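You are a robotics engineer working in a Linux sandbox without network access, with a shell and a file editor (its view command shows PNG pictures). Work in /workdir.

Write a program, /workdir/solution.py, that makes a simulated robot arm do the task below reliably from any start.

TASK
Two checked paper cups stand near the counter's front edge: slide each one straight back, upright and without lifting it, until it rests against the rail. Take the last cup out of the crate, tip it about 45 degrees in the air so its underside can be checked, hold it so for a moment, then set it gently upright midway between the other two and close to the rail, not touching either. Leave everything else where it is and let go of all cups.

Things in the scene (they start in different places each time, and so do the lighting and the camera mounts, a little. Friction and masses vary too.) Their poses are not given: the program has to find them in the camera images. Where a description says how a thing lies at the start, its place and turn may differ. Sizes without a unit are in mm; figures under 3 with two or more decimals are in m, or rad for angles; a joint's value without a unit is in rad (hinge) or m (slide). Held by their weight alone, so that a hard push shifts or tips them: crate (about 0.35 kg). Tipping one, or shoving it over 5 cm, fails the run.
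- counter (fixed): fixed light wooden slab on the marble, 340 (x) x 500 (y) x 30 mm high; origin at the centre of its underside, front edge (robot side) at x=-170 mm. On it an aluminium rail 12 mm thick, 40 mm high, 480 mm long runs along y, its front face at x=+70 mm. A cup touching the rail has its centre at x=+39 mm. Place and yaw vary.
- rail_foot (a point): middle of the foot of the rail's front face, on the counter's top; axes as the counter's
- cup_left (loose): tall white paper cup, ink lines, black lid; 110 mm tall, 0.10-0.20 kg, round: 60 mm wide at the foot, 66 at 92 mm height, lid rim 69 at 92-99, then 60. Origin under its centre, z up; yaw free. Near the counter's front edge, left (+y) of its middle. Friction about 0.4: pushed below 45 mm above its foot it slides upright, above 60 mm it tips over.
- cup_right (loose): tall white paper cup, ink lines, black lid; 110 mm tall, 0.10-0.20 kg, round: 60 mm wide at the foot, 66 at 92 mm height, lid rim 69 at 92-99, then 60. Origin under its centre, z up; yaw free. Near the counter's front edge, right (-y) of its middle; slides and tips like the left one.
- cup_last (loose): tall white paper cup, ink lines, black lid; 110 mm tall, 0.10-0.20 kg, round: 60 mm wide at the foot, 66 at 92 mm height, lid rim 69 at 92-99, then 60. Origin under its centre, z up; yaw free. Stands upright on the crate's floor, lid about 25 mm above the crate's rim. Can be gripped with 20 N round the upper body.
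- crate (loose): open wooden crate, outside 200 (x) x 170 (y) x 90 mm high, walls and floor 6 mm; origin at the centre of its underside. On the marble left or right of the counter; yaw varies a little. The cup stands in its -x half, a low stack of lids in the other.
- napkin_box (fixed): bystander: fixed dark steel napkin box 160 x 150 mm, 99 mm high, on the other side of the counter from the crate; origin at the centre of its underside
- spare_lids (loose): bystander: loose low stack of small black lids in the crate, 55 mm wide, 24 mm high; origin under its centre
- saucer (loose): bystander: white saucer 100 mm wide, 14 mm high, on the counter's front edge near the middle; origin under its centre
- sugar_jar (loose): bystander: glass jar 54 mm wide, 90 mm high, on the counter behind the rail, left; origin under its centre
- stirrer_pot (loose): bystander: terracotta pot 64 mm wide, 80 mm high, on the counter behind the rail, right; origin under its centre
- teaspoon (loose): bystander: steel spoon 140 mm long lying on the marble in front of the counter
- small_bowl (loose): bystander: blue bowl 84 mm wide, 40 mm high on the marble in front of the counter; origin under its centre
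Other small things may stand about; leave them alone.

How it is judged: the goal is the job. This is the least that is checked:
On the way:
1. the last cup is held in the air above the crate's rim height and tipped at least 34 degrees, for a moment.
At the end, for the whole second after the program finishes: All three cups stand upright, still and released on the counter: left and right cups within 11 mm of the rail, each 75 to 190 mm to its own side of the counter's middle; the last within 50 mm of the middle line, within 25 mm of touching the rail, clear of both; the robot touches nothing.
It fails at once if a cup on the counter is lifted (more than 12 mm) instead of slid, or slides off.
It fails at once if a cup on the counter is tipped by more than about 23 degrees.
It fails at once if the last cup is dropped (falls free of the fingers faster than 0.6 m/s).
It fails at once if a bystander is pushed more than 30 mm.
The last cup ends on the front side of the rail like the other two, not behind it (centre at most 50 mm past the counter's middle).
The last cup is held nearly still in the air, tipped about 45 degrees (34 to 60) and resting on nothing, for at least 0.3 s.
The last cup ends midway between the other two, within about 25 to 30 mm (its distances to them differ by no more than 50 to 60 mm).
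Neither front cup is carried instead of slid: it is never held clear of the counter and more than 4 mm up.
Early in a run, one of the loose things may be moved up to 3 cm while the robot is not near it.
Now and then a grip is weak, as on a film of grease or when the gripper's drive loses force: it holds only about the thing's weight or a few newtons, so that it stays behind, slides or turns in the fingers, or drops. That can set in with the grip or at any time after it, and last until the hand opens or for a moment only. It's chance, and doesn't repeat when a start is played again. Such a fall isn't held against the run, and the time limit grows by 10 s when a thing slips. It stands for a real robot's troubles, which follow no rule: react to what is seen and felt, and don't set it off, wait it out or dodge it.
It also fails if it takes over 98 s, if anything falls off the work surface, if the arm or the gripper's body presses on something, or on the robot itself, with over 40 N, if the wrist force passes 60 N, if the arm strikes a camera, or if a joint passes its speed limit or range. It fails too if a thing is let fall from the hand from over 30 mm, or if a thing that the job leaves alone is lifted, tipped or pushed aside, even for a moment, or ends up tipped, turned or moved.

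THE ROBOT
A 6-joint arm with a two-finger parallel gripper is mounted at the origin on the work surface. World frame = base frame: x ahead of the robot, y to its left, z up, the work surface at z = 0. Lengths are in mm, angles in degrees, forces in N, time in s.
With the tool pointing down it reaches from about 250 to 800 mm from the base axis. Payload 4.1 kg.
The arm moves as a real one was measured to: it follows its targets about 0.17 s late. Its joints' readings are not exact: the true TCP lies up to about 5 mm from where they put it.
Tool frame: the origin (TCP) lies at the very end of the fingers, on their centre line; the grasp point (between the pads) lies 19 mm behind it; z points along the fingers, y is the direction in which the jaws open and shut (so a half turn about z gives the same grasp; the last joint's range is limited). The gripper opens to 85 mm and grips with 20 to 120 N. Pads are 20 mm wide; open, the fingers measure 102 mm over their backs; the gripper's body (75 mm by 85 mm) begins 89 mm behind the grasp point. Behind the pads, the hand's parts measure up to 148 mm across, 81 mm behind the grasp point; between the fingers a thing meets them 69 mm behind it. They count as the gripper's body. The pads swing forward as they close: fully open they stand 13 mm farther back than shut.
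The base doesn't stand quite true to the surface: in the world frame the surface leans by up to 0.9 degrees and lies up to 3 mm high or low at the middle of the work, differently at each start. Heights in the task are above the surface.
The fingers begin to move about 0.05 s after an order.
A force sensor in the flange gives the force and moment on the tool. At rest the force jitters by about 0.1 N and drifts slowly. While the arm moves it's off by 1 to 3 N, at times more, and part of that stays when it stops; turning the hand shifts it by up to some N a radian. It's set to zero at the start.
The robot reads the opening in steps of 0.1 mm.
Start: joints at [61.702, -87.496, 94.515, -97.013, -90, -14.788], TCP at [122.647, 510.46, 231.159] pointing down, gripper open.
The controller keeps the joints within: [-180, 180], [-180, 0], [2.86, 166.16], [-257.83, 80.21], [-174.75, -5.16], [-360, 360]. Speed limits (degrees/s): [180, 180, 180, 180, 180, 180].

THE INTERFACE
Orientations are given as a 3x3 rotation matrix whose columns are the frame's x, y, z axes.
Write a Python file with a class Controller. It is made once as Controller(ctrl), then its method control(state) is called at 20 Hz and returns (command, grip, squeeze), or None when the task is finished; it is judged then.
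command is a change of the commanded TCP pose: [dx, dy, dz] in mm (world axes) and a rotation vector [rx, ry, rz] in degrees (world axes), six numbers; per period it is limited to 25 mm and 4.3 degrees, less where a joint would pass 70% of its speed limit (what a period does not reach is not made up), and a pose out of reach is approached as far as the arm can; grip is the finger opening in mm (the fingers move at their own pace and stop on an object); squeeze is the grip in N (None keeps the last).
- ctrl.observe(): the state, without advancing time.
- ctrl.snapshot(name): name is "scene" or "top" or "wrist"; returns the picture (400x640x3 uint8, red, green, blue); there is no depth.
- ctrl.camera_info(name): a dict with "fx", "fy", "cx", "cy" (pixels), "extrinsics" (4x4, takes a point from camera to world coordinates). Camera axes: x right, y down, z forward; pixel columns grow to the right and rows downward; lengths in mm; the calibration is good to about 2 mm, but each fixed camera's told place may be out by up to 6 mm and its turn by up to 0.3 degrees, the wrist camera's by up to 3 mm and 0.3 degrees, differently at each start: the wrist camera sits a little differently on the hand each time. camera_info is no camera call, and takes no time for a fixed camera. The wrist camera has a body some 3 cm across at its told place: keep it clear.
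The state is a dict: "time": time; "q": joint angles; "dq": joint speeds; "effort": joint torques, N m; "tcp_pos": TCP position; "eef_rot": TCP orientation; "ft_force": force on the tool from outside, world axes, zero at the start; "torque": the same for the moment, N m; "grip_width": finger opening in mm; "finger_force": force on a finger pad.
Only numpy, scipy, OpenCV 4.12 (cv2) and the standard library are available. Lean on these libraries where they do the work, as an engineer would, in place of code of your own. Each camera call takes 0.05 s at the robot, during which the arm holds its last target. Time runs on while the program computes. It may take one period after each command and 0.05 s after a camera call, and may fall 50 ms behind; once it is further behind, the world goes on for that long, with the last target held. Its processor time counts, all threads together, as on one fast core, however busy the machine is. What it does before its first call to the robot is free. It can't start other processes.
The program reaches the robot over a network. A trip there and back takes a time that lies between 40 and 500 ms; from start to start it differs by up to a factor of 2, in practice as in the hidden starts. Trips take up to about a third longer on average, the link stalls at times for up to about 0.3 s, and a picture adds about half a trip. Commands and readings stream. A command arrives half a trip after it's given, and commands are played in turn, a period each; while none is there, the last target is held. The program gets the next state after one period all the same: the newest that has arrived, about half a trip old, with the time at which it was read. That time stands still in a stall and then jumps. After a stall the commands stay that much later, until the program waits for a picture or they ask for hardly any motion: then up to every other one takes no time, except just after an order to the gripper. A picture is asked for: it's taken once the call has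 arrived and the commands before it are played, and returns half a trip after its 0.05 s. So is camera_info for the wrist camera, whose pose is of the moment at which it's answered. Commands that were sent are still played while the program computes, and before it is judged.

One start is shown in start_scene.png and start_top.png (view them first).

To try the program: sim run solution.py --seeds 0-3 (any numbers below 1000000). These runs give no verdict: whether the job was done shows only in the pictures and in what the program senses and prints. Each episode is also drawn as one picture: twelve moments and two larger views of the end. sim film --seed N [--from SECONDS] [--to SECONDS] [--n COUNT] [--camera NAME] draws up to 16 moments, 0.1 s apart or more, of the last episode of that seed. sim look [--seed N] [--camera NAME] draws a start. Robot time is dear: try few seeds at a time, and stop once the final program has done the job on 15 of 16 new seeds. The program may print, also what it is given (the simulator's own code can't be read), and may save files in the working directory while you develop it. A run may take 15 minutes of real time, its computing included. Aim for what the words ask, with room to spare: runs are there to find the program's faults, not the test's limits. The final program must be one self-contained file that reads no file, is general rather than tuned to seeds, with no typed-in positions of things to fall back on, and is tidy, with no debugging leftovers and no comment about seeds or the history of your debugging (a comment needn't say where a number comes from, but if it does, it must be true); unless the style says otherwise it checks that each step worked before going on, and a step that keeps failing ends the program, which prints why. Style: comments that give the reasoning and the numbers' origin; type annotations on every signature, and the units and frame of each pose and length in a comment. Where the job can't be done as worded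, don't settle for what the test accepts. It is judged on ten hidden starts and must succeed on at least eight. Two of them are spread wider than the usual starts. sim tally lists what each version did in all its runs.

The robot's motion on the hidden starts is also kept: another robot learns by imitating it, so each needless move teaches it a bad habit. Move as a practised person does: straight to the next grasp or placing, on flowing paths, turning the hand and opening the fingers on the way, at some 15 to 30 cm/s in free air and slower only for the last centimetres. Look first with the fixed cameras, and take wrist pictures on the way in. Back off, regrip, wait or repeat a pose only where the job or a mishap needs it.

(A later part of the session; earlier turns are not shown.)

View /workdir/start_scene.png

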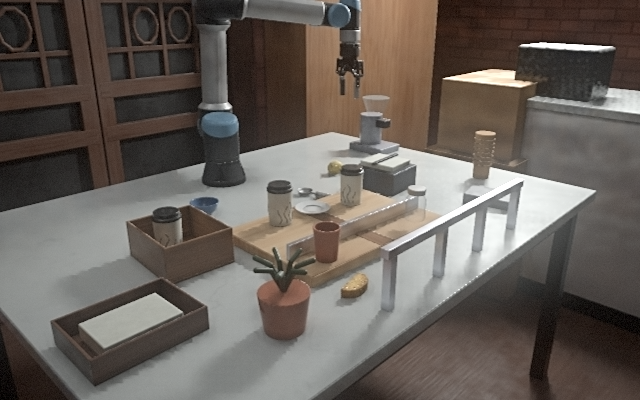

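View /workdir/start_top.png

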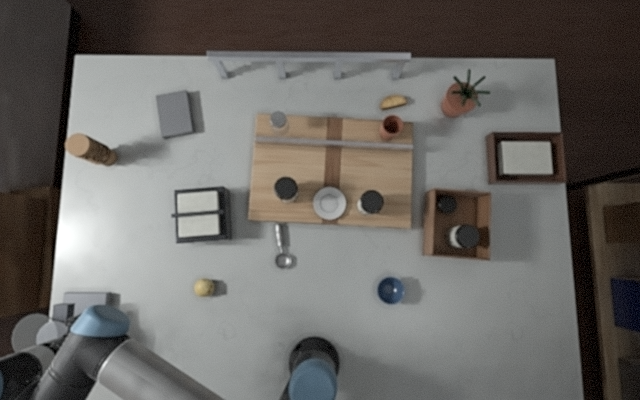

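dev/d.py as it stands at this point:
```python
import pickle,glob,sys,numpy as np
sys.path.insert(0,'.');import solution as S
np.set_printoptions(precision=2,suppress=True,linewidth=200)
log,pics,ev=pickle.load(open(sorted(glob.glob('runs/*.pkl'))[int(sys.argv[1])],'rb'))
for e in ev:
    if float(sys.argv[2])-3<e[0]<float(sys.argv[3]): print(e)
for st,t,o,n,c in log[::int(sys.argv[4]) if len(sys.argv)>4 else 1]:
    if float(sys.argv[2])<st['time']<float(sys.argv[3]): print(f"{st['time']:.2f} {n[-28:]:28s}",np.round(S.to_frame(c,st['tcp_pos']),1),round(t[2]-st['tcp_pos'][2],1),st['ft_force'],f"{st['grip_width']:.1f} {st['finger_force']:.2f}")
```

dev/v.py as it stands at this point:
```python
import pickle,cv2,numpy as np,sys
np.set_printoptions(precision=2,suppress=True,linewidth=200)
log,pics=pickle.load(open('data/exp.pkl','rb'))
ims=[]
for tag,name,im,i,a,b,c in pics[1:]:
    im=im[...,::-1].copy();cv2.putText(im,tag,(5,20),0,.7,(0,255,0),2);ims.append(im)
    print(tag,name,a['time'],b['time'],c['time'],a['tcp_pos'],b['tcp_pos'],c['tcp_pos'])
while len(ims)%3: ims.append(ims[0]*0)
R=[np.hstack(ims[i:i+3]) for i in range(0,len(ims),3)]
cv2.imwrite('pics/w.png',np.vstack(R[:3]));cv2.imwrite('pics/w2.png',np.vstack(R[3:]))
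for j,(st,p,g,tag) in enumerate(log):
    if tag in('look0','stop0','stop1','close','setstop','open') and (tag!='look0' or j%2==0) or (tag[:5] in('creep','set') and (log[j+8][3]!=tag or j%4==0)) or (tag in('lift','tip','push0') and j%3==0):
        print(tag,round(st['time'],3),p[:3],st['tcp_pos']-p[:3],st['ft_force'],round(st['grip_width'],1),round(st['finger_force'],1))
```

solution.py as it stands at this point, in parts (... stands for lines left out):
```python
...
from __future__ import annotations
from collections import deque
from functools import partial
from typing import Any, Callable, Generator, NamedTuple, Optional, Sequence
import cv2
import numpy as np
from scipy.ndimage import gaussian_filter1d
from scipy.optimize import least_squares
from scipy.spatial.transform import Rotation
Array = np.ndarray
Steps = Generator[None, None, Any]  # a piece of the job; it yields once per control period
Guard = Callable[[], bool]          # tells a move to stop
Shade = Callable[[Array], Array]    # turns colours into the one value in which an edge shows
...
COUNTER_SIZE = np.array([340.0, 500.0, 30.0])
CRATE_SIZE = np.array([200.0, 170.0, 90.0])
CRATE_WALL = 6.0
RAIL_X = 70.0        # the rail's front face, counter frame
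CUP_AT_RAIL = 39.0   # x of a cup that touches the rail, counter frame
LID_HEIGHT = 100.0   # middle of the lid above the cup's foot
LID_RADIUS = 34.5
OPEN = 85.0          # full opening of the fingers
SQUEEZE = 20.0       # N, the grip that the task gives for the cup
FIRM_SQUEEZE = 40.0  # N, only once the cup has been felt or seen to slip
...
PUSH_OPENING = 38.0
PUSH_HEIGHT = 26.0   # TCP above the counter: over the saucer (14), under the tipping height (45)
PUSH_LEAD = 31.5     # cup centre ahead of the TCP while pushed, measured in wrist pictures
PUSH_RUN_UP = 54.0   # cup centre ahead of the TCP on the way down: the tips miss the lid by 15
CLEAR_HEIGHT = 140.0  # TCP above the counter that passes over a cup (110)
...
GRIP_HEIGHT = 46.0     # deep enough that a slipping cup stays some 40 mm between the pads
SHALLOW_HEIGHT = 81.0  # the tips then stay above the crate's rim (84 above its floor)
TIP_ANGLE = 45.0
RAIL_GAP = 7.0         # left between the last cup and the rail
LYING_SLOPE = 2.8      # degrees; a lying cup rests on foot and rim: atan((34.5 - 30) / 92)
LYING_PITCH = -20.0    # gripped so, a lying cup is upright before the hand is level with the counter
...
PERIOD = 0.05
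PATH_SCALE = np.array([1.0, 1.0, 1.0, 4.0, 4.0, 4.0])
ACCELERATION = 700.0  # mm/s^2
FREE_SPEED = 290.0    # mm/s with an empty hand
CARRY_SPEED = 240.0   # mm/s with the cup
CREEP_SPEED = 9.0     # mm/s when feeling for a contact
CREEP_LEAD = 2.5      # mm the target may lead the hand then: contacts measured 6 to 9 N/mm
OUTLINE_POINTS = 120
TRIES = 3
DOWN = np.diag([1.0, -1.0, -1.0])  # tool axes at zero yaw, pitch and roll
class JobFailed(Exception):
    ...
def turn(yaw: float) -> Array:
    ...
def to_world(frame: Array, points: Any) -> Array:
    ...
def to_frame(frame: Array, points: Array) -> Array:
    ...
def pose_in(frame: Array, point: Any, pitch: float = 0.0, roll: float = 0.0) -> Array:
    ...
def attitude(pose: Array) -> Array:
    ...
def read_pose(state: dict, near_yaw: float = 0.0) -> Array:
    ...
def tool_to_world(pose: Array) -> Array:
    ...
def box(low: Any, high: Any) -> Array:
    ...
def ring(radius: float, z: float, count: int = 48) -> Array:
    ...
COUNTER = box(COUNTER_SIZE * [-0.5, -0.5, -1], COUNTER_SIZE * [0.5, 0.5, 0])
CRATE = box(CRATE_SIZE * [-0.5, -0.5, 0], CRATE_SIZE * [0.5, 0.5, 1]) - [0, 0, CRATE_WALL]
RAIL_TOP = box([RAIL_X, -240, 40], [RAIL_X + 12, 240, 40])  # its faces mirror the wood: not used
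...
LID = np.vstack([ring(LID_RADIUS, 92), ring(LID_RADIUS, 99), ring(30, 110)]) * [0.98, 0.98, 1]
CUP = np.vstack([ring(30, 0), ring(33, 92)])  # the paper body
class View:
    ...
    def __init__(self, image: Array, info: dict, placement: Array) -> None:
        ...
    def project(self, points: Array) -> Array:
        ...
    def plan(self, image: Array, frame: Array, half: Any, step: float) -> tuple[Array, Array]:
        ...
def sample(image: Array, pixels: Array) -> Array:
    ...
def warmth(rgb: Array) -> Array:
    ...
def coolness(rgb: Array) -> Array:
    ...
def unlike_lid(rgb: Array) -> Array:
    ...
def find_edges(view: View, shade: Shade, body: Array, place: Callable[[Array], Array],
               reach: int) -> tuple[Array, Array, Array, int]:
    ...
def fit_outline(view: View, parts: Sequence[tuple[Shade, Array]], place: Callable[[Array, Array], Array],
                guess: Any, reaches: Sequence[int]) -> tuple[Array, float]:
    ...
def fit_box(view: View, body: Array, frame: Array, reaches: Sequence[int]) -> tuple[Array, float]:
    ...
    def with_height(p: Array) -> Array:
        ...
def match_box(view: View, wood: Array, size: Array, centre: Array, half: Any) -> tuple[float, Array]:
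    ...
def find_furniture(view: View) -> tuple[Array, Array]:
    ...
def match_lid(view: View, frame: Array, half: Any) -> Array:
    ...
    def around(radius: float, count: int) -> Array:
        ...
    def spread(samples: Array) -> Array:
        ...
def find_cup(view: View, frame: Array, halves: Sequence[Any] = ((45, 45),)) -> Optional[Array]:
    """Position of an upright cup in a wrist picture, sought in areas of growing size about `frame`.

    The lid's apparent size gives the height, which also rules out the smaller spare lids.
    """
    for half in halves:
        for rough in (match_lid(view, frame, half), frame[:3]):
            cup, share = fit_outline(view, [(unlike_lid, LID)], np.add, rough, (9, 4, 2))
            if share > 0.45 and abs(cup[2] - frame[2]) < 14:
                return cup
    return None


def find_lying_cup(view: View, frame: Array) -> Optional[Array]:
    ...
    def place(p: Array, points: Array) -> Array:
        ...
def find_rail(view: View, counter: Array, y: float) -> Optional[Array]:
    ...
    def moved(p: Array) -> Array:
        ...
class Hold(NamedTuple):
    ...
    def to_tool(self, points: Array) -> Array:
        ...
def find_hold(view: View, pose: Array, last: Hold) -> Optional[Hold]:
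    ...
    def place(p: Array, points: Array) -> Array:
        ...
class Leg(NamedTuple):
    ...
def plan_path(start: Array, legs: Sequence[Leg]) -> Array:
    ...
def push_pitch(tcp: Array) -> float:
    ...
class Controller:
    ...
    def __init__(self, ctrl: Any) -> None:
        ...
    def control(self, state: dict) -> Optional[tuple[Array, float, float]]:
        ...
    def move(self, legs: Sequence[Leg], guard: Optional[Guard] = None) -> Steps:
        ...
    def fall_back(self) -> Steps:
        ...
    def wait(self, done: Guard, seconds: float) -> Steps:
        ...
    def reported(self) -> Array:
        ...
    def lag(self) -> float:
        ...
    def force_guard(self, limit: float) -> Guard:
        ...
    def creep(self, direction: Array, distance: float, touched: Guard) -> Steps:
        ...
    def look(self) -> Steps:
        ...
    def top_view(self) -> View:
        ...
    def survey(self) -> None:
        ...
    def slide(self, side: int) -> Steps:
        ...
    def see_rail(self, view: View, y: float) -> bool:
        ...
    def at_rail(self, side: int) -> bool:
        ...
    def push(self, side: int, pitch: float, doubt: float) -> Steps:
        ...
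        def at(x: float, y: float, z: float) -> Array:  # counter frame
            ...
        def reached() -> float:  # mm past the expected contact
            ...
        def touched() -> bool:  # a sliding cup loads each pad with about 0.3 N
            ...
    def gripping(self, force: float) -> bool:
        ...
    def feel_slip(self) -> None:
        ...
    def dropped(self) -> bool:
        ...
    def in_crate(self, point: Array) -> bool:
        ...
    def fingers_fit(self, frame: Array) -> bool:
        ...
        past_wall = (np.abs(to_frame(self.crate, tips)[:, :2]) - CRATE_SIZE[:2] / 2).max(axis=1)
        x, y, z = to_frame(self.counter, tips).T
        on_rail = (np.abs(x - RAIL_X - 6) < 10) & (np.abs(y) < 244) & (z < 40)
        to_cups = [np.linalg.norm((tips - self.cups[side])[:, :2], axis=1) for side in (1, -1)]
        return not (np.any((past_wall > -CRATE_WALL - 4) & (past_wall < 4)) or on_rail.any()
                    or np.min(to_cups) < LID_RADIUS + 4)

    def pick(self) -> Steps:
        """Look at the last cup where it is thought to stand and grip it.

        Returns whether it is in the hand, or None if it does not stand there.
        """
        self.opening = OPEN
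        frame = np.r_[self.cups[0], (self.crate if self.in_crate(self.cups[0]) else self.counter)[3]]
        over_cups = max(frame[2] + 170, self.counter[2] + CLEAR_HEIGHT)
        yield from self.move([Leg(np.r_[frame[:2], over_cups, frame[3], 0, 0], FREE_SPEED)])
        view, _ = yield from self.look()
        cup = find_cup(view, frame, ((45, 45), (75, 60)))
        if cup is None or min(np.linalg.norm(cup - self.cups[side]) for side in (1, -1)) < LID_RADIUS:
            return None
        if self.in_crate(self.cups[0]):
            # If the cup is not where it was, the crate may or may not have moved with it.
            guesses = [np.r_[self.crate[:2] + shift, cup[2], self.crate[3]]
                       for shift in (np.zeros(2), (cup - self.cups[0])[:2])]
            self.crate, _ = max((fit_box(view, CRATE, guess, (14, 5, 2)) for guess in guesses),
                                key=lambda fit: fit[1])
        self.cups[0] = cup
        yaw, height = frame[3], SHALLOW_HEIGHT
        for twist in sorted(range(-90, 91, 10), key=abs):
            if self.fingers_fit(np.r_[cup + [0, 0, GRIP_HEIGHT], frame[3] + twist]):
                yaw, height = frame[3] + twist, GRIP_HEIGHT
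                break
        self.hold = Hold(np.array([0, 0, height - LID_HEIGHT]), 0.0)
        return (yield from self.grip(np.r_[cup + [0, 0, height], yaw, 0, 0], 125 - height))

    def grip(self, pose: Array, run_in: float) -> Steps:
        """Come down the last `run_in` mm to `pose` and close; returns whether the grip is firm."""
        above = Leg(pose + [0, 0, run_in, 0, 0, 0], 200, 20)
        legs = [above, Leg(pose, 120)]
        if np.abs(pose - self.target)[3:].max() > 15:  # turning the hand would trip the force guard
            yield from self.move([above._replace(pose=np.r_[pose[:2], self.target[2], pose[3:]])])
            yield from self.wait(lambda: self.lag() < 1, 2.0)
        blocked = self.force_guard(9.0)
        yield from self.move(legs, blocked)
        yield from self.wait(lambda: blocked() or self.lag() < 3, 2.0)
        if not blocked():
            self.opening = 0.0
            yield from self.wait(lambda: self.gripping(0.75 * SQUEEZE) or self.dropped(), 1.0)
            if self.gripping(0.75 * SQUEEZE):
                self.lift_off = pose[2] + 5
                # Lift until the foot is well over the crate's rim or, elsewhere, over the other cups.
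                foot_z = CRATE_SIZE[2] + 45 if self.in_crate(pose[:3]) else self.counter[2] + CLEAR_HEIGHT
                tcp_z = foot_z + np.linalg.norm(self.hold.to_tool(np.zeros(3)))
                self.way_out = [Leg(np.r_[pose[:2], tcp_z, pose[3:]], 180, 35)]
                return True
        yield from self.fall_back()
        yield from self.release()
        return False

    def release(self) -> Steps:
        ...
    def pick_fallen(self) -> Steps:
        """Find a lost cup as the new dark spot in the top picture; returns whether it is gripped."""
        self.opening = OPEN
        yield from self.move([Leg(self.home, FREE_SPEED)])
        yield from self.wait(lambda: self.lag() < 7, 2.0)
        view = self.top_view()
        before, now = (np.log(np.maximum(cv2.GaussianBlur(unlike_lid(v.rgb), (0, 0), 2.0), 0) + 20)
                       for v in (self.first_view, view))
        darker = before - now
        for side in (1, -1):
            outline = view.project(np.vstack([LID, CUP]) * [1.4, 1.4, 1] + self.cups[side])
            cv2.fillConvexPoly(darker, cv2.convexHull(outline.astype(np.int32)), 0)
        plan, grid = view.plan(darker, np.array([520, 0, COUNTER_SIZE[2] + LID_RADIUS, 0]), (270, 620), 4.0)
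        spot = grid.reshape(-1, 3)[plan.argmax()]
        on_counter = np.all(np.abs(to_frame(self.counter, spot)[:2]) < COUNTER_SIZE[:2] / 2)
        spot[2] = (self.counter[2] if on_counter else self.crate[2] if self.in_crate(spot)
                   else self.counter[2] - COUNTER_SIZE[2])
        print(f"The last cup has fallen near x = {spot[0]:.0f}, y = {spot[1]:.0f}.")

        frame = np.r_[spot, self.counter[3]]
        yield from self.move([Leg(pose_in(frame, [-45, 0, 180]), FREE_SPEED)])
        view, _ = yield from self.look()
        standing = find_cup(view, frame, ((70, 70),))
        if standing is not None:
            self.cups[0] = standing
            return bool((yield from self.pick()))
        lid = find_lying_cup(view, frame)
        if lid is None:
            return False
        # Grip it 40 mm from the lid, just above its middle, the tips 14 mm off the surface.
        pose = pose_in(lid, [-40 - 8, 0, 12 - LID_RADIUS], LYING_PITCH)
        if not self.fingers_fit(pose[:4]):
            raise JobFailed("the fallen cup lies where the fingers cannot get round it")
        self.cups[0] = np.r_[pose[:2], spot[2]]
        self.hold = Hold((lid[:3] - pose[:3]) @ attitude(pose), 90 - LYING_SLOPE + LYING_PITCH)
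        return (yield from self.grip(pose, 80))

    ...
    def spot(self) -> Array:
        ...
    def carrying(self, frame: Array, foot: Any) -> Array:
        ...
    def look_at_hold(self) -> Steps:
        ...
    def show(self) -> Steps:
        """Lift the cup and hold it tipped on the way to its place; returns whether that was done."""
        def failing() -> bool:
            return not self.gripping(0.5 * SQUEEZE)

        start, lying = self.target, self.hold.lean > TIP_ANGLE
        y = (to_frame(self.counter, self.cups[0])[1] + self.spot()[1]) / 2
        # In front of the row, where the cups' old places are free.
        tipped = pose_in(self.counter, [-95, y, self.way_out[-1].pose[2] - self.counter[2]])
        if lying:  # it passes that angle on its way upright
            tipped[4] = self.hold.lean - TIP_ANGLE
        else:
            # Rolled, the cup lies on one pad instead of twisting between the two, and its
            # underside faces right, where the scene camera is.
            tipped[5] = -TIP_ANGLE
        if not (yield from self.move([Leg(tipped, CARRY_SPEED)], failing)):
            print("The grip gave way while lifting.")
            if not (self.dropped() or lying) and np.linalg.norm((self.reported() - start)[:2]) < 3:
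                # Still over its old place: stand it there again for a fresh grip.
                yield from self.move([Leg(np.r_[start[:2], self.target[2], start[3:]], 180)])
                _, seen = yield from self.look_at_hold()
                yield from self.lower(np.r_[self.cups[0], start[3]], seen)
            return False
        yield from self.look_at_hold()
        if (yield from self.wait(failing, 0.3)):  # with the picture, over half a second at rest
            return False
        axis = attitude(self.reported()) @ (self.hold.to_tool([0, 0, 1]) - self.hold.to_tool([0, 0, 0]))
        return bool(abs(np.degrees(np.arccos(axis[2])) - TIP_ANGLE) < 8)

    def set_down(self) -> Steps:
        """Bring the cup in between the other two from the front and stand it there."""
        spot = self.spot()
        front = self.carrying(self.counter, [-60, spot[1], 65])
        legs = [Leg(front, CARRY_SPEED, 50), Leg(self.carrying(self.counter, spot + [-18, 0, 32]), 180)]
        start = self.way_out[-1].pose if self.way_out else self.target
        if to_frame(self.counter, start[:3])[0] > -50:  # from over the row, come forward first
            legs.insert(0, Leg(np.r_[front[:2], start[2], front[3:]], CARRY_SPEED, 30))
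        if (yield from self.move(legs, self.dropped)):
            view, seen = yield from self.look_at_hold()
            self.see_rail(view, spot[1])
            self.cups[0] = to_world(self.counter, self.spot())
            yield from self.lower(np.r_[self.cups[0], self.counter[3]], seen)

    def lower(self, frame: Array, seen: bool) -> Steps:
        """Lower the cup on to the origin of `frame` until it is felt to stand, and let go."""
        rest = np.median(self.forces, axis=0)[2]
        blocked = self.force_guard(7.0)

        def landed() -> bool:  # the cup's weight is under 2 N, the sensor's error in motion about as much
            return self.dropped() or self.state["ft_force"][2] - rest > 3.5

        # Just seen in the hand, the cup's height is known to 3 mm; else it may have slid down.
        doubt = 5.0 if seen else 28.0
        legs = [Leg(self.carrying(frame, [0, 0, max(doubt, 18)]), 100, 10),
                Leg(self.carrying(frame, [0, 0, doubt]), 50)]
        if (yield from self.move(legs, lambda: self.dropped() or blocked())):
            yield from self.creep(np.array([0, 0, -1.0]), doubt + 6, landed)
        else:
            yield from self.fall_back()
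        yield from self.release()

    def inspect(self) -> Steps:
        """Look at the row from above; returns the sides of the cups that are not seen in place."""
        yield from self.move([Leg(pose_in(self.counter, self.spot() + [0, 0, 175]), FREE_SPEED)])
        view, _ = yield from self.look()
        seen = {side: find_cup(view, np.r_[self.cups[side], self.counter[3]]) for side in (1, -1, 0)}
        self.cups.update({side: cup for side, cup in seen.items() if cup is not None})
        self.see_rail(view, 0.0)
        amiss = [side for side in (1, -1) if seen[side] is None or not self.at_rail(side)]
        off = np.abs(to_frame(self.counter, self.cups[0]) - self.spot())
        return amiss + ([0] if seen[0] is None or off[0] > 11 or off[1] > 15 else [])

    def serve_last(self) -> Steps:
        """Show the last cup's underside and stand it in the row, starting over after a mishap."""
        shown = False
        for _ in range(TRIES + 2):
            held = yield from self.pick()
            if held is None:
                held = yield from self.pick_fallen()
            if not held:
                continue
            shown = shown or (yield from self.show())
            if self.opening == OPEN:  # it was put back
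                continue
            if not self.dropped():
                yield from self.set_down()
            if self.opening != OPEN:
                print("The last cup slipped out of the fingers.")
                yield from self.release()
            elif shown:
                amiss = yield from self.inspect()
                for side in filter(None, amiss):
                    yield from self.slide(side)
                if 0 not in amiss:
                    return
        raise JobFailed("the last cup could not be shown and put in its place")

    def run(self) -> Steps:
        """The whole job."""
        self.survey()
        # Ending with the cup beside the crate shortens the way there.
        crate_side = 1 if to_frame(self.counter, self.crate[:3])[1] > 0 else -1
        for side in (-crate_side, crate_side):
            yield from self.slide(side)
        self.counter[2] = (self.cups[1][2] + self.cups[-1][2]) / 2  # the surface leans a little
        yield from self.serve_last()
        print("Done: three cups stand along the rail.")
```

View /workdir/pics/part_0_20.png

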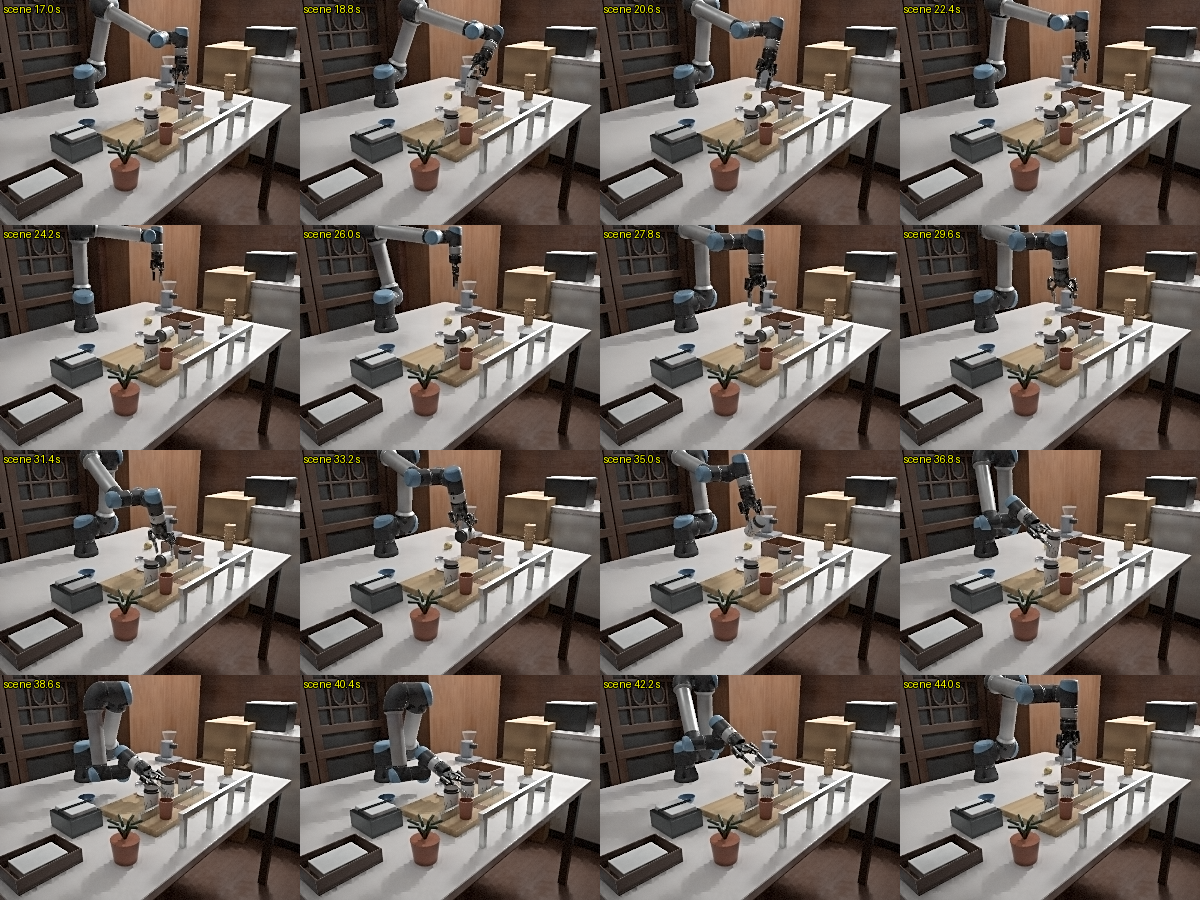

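```bash
cd /workdir; python3 - <<'E'
s=open('solution.py').read()
def sub(a,b,new):
    global s
    i=s.index(a);j=s.index(b,i) if b else len(s);s=s[:i]+new+s[j:]
def rep(a,b):
    global s
    assert s.count(a)==1,a
    s=s.replace(a,b)
rep('abs(cup[2] - frame[2]) < 14','abs(cup[2] - frame[2]) < 22')
sub('    def pick(self)','    def grip(','''    def last_frame(self) -> Array:
        """The frame at the last cup's foot, square to the crate or else to the counter."""
        return np.r_[self.cups[0], (self.crate if self.in_crate(self.cups[0]) else self.counter)[3]]

    def find_standing(self) -> Steps:
        """Go over the last cup, where it is thought to stand, and look; returns whether it does."""
        self.opening = OPEN
        frame = self.last_frame()
        height = max(170, self.counter[2] + CLEAR_HEIGHT - frame[2])
        yield from self.move([Leg(pose_in(frame, [0, 0, height]), FREE_SPEED)])
        view, _ = yield from self.look()
        cup = find_cup(view, frame, ((45, 45), (75, 60)))
        if cup is None or self.is_front_cup(cup):
            return False
        if self.in_crate(self.cups[0]):
            # If the cup is not where it was, the crate may or may not have moved with it.
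            guesses = [np.r_[self.crate[:2] + shift, cup[2], self.crate[3]]
                       for shift in (np.zeros(2), (cup - self.cups[0])[:2])]
            self.crate, _ = max((fit_box(view, CRATE, guess, (14, 5, 2)) for guess in guesses),
                                key=lambda fit: fit[1])
        self.cups[0] = cup
        return True

    def is_front_cup(self, cup: Array) -> bool:
        """Whether a cup seen at this position is one of the two at the rail."""
        return any(np.linalg.norm((cup - self.cups[side])[:2]) < LID_RADIUS for side in (1, -1))

    def pick_standing(self) -> Steps:
        """Grip the upright last cup from above, turning the hand if a wall is in the fingers' way."""
        frame = self.last_frame()
        pose = pose_in(frame, [0, 0, SHALLOW_HEIGHT])
        for twist in sorted(range(-90, 91, 10), key=abs):
            deep = pose_in(frame + [0, 0, 0, twist], [0, 0, GRIP_HEIGHT])
            if self.fingers_fit(deep[:4]):
                pose = deep
                break
        height = pose[2] - frame[2]
        self.hold = Hold(np.array([0, 0, height - LID_HEIGHT]), 0.0)
        return (yield from self.grip(pose, 125 - height))  # in line with it from 15 mm over the lid

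''')
rep('''        above = Leg(pose + [0, 0, run_in, 0, 0, 0], 200, 20)
        legs = [above, Leg(pose, 120)]
        if np.abs(pose - self.target)[3:].max() > 15:  # turning the hand would trip the force guard
            yield from self.move([above._replace(pose=np.r_[pose[:2], self.target[2], pose[3:]])])
            yield from self.wait(lambda: self.lag() < 1, 2.0)
        blocked = self.force_guard(9.0)
        yield from self.move(legs, blocked)
''','''        if np.abs(pose - self.target)[3:].max() > 25:
            # A large turn shifts the force sensor's zero, so it comes before the guarded part.
            yield from self.move([Leg(np.r_[pose[:2], self.target[2], pose[3:]], FREE_SPEED)])
            yield from self.wait(lambda: self.lag() < 7, 2.0)
        blocked = self.force_guard(9.0)
        yield from self.move([Leg(pose + [0, 0, run_in, 0, 0, 0], 200, 20), Leg(pose, 120)], blocked)
''')
rep('''        if standing is not None:
            self.cups[0] = standing
            return bool((yield from self.pick()))
''','''        if standing is not None and not self.is_front_cup(standing):
            self.cups[0] = standing
            return (yield from self.pick_standing())
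''')
rep('''        # Grip it 40 mm from the lid, just above its middle, the tips 14 mm off the surface.
        pose = pose_in(lid, [-40 - 8, 0, 12 - LID_RADIUS], LYING_PITCH)''','''        # With the TCP 12 mm off the surface, the slanting pads cross the cup's axis 60 mm from its foot.
        pose = pose_in(lid, [-48, 0, 12 - LID_RADIUS], LYING_PITCH)''')
rep('''        y = (to_frame(self.counter, self.cups[0])[1] + self.spot()[1]) / 2
        # In front of the row, where the cups' old places are free.
''','''        # Half way, in front of the row. A cup that slid out would land some 90 mm to the right,
        # so the place stays that far in from the counter's right edge.
        y = np.clip((to_frame(self.counter, self.cups[0])[1] + self.spot()[1]) / 2, -100, 200)
''')
rep('''        front = self.carrying(self.counter, [-60, spot[1], 65])
        legs = [Leg(front, CARRY_SPEED, 50), Leg(self.carrying(self.counter, spot + [-18, 0, 32]), 180)]
''','''        # A steeply pitched hand has its wrist near the base, where the joints must turn fast.
        speed = CARRY_SPEED if self.hold.lean < TIP_ANGLE else CARRY_SPEED / 2
        front = self.carrying(self.counter, [-60, spot[1], 65])  # over the saucer
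        # From here the picture shows the cup's foot against the wood, and the rail beyond it.
        near = self.carrying(self.counter, spot + [-18, 0, 32])
        legs = [Leg(front, speed, 50), Leg(near, 0.75 * speed)]
''')
rep("front[3:]], CARRY_SPEED, 30))","front[3:]], speed, 30))")
sub('    def lower(','    def inspect(','''    def lower(self, frame: Array, seen: bool) -> Steps:
        """Lower the cup on to the origin of `frame` until it is felt to stand, and let go."""
        # Just seen in the hand, the cup's height is known to 4 mm; else it may have slid down.
        doubt = 5.0 if seen else 28.0
        standing = self.carrying(frame, [0, 0, 0])
        rest = np.median(self.forces, axis=0)[2]
        blocked = self.force_guard(7.0)

        def stop() -> bool:
            return self.dropped() or blocked()

        def landed() -> bool:  # the sensor errs by up to 3 N in motion, so believe it only low down
            low = self.state["tcp_pos"][2] < standing[2] + doubt + 3
            return stop() or (low and self.state["ft_force"][2] - rest > 3.5)

        height = self.target[2] - standing[2]
        legs = [Leg(standing + [0, 0, np.clip(height, 1, z), 0, 0, 0], speed, 10)
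                for z, speed in ((max(doubt, 18), 100), (doubt, 50))]
        if not (yield from self.move(legs, stop)):
            yield from self.fall_back()
        # A weak grip passes on too little force to feel; it ends 8 mm deep, with the cup slid up.
        yield from self.creep(np.array([0, 0, -1.0]), self.target[2] - standing[2] + 8, landed)
        yield from self.release()

    # -- checking and putting it all together

    def in_place(self) -> bool:
        """Whether the last cup, as last seen, stands where it belongs."""
        off = np.abs(to_frame(self.counter, self.cups[0]) - self.spot())
        return bool(off[0] < 11 and off[1] < 15)

''')
sub('    def inspect(','    def run(','''    def inspect(self) -> Steps:
        """Look at the row on the way up and push a front cup again if need be.

        Returns whether the last cup was seen in its place.
        """
        yield from self.move([Leg(pose_in(self.counter, self.spot() + [0, 0, 175]), FREE_SPEED)])
        view, _ = yield from self.look()
        seen = {side: find_cup(view, np.r_[self.cups[side], self.counter[3]]) for side in (1, -1, 0)}
        self.cups.update({side: cup for side, cup in seen.items() if cup is not None})
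        self.see_rail(view, 0.0)
        for side in (1, -1):
            if seen[side] is None or not self.at_rail(side):
                yield from self.slide(side)
        if self.way_out:
            yield from self.move([])
        return seen[0] is not None and self.in_place()

    def serve_last(self) -> Steps:
        """Show the last cup's underside and stand it in the row, starting over after a mishap."""
        shown = lost = False
        for _ in range(TRIES + 2):
            if lost or not (yield from self.find_standing()):
                held = yield from self.pick_fallen()
            elif shown and self.in_place():
                return
            else:
                held = yield from self.pick_standing()
            lost = False
            if not held:
                print("The last cup was not gripped.")
                continue
            shown = shown or (yield from self.show())
            if self.opening == OPEN:  # it was put back
                continue
            if not self.dropped():
                yield from self.set_down()
            if self.opening != OPEN:
                print("The last cup slipped out of the fingers.")
                lost = np.linalg.norm(self.state["tcp_pos"][:2] - self.cups[0][:2]) > 60
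                yield from self.release()
            elif shown and (yield from self.inspect()):
                return
        raise JobFailed("the last cup could not be shown and put in its place")

''')
rep('print("The grip gave way while lifting.")','print("The grip on the last cup gave way.")')
open('solution.py','w').write(s)
E
cat > dev/c.py <<'E'
import pickle,glob,sys,numpy as np,cv2
sys.path.insert(0,'.');from solution import *
np.set_printoptions(precision=1,suppress=True,linewidth=200)
ims=[]
for f in sorted(glob.glob('runs/*.pkl'))[8:]:
    log,pics,ev=pickle.load(open(f,'rb'))
    i1,i3,i4=pics[1][3],pics[3][3],pics[4][3]
    d=[]
    for k in (1,2):
        i=pics[k][3];v=View(pics[k][1],i,i['extrinsics'])
        side=min((1,-1),key=lambda s:np.linalg.norm(i['cups'][s][:2]-i['pose'][:2]))
        d.append(find_cup(v,np.r_[i['cups'][side],0])-i['cups'][side])
    print(*d,'last',i4['cups'][0]-i1['cups'][0],'crate',i4['crate']-i1['crate'],'in crate',to_frame(i1['crate'],i1['cups'][0])[:2],to_frame(i4['crate'],i4['cups'][0])[:2])
    v=View(pics[3][1],i3,i3['extrinsics']);im=pics[3][1][...,::-1].copy()
    for x in v.project(to_world(i4['crate'],CRATE)): cv2.circle(im,tuple(x.round().astype(int)),2,(0,255,0),-1)
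    ims.append(im[:330,170:500])
cv2.imwrite('pics/w.png',np.vstack([np.hstack(ims[i:i+6]) for i in (0,6)]))
E
python3 dev/c.py
```

View /workdir/pics/w.png

```text
[ 3.5 -2.7  0.2] [ 0.5 -2.8 -1.3] last [-1.5 -4.6 -1.7] crate [-3.  -2.9 -1.7  1. ] in crate [-14.  -6.] [-12.7  -7.6]
[ 8.4  0.8 -7.3] [ 5.  -1.3 -8.5] last [ 1.3 -3.5 -8.6] crate [ 1.6  1.8 -8.6 -0.1] in crate [-20.   9.] [-20.2   3.7]
[ 3.2  2.7 -4.2] [ 5.   3.3 -5.6] last [ 2.   0.8 -3.6] crate [ 2.1  2.4 -3.6 -0.3] in crate [-17.  -3.] [-17.2  -4.7]
[-8.4 -4.9 -4.2] [-3.1 -4.3 -2.7] last [-1.1 -2.3  2. ] crate [-3.5  0.6  2.  -0.4] in crate [-14.  -6.] [-11.4  -8.8]
[ 0.3 -2.6 -1.7] [-1.2 -2.2 -3.6] last [-1.2 -8.4 -3.1] crate [-2.8 -5.1 -3.1 -0.8] in crate [-17.   6.] [-15.6   2.4]
[-5.7 -6.7 -1.3] [-0.7 -2.5 -2. ] last [-1.4 -3.7 -0.2] crate [-4.4 -3.5 -0.2 -0.3] in crate [-23.  12.] [-20.1  12.1]
[ 2.4  6.2 -4.4] [-4.   2.5 -1.4] last [-3.3 -3.2  4.2] crate [-3.  -3.7  4.2 -0.8] in crate [-14.  -0.] [-14.4   0.3]
[ 2.1  6.1 -1.1] [6.  5.8 0.8] last [4.8 8.9 4.9] crate [ 4.3  9.3  4.9 -0.4] in crate [-41.   3.] [-40.6   2.3]
[ 9.7 -0.3 -0.8] [9.8 1.  2.3] last [  8.4 -12.4   4.6] crate [ 4.5 -8.8  4.6 -1. ] in crate [-38.   6.] [-34.3   1.7]
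[-1.6  0.5 -0.5] [-5.7 -0.5  0.1] last [-5.1 -3.7  2.2] crate [-6.9 -2.3  2.2 -0.3] in crate [-29.   9.] [-27.3   7.5]
[-5.1 -3.4 -2.7] [-1.6 -1.9 -4.5] last [-4.  -3.8 -4.1] crate [-5.3 -3.8 -4.1 -0.7] in crate [-29.   9.] [-27.9   8.8]
[1.  5.1 0.9] [-1.   5.8 -1.9] last [-3.7 -3.3 -4.7] crate [-3.3  3.4 -4.7 -0.4] in crate [-23.  12.] [-23.2   5.1]
[-2.3 -4.4 -0.4] [-5.6 -5.8 -2.5] last [-10.1 -13.6  -2.2] crate [-9.9 -8.2 -2.2  0.4] in crate [-26.   3.] [-25.8  -2.2]
```

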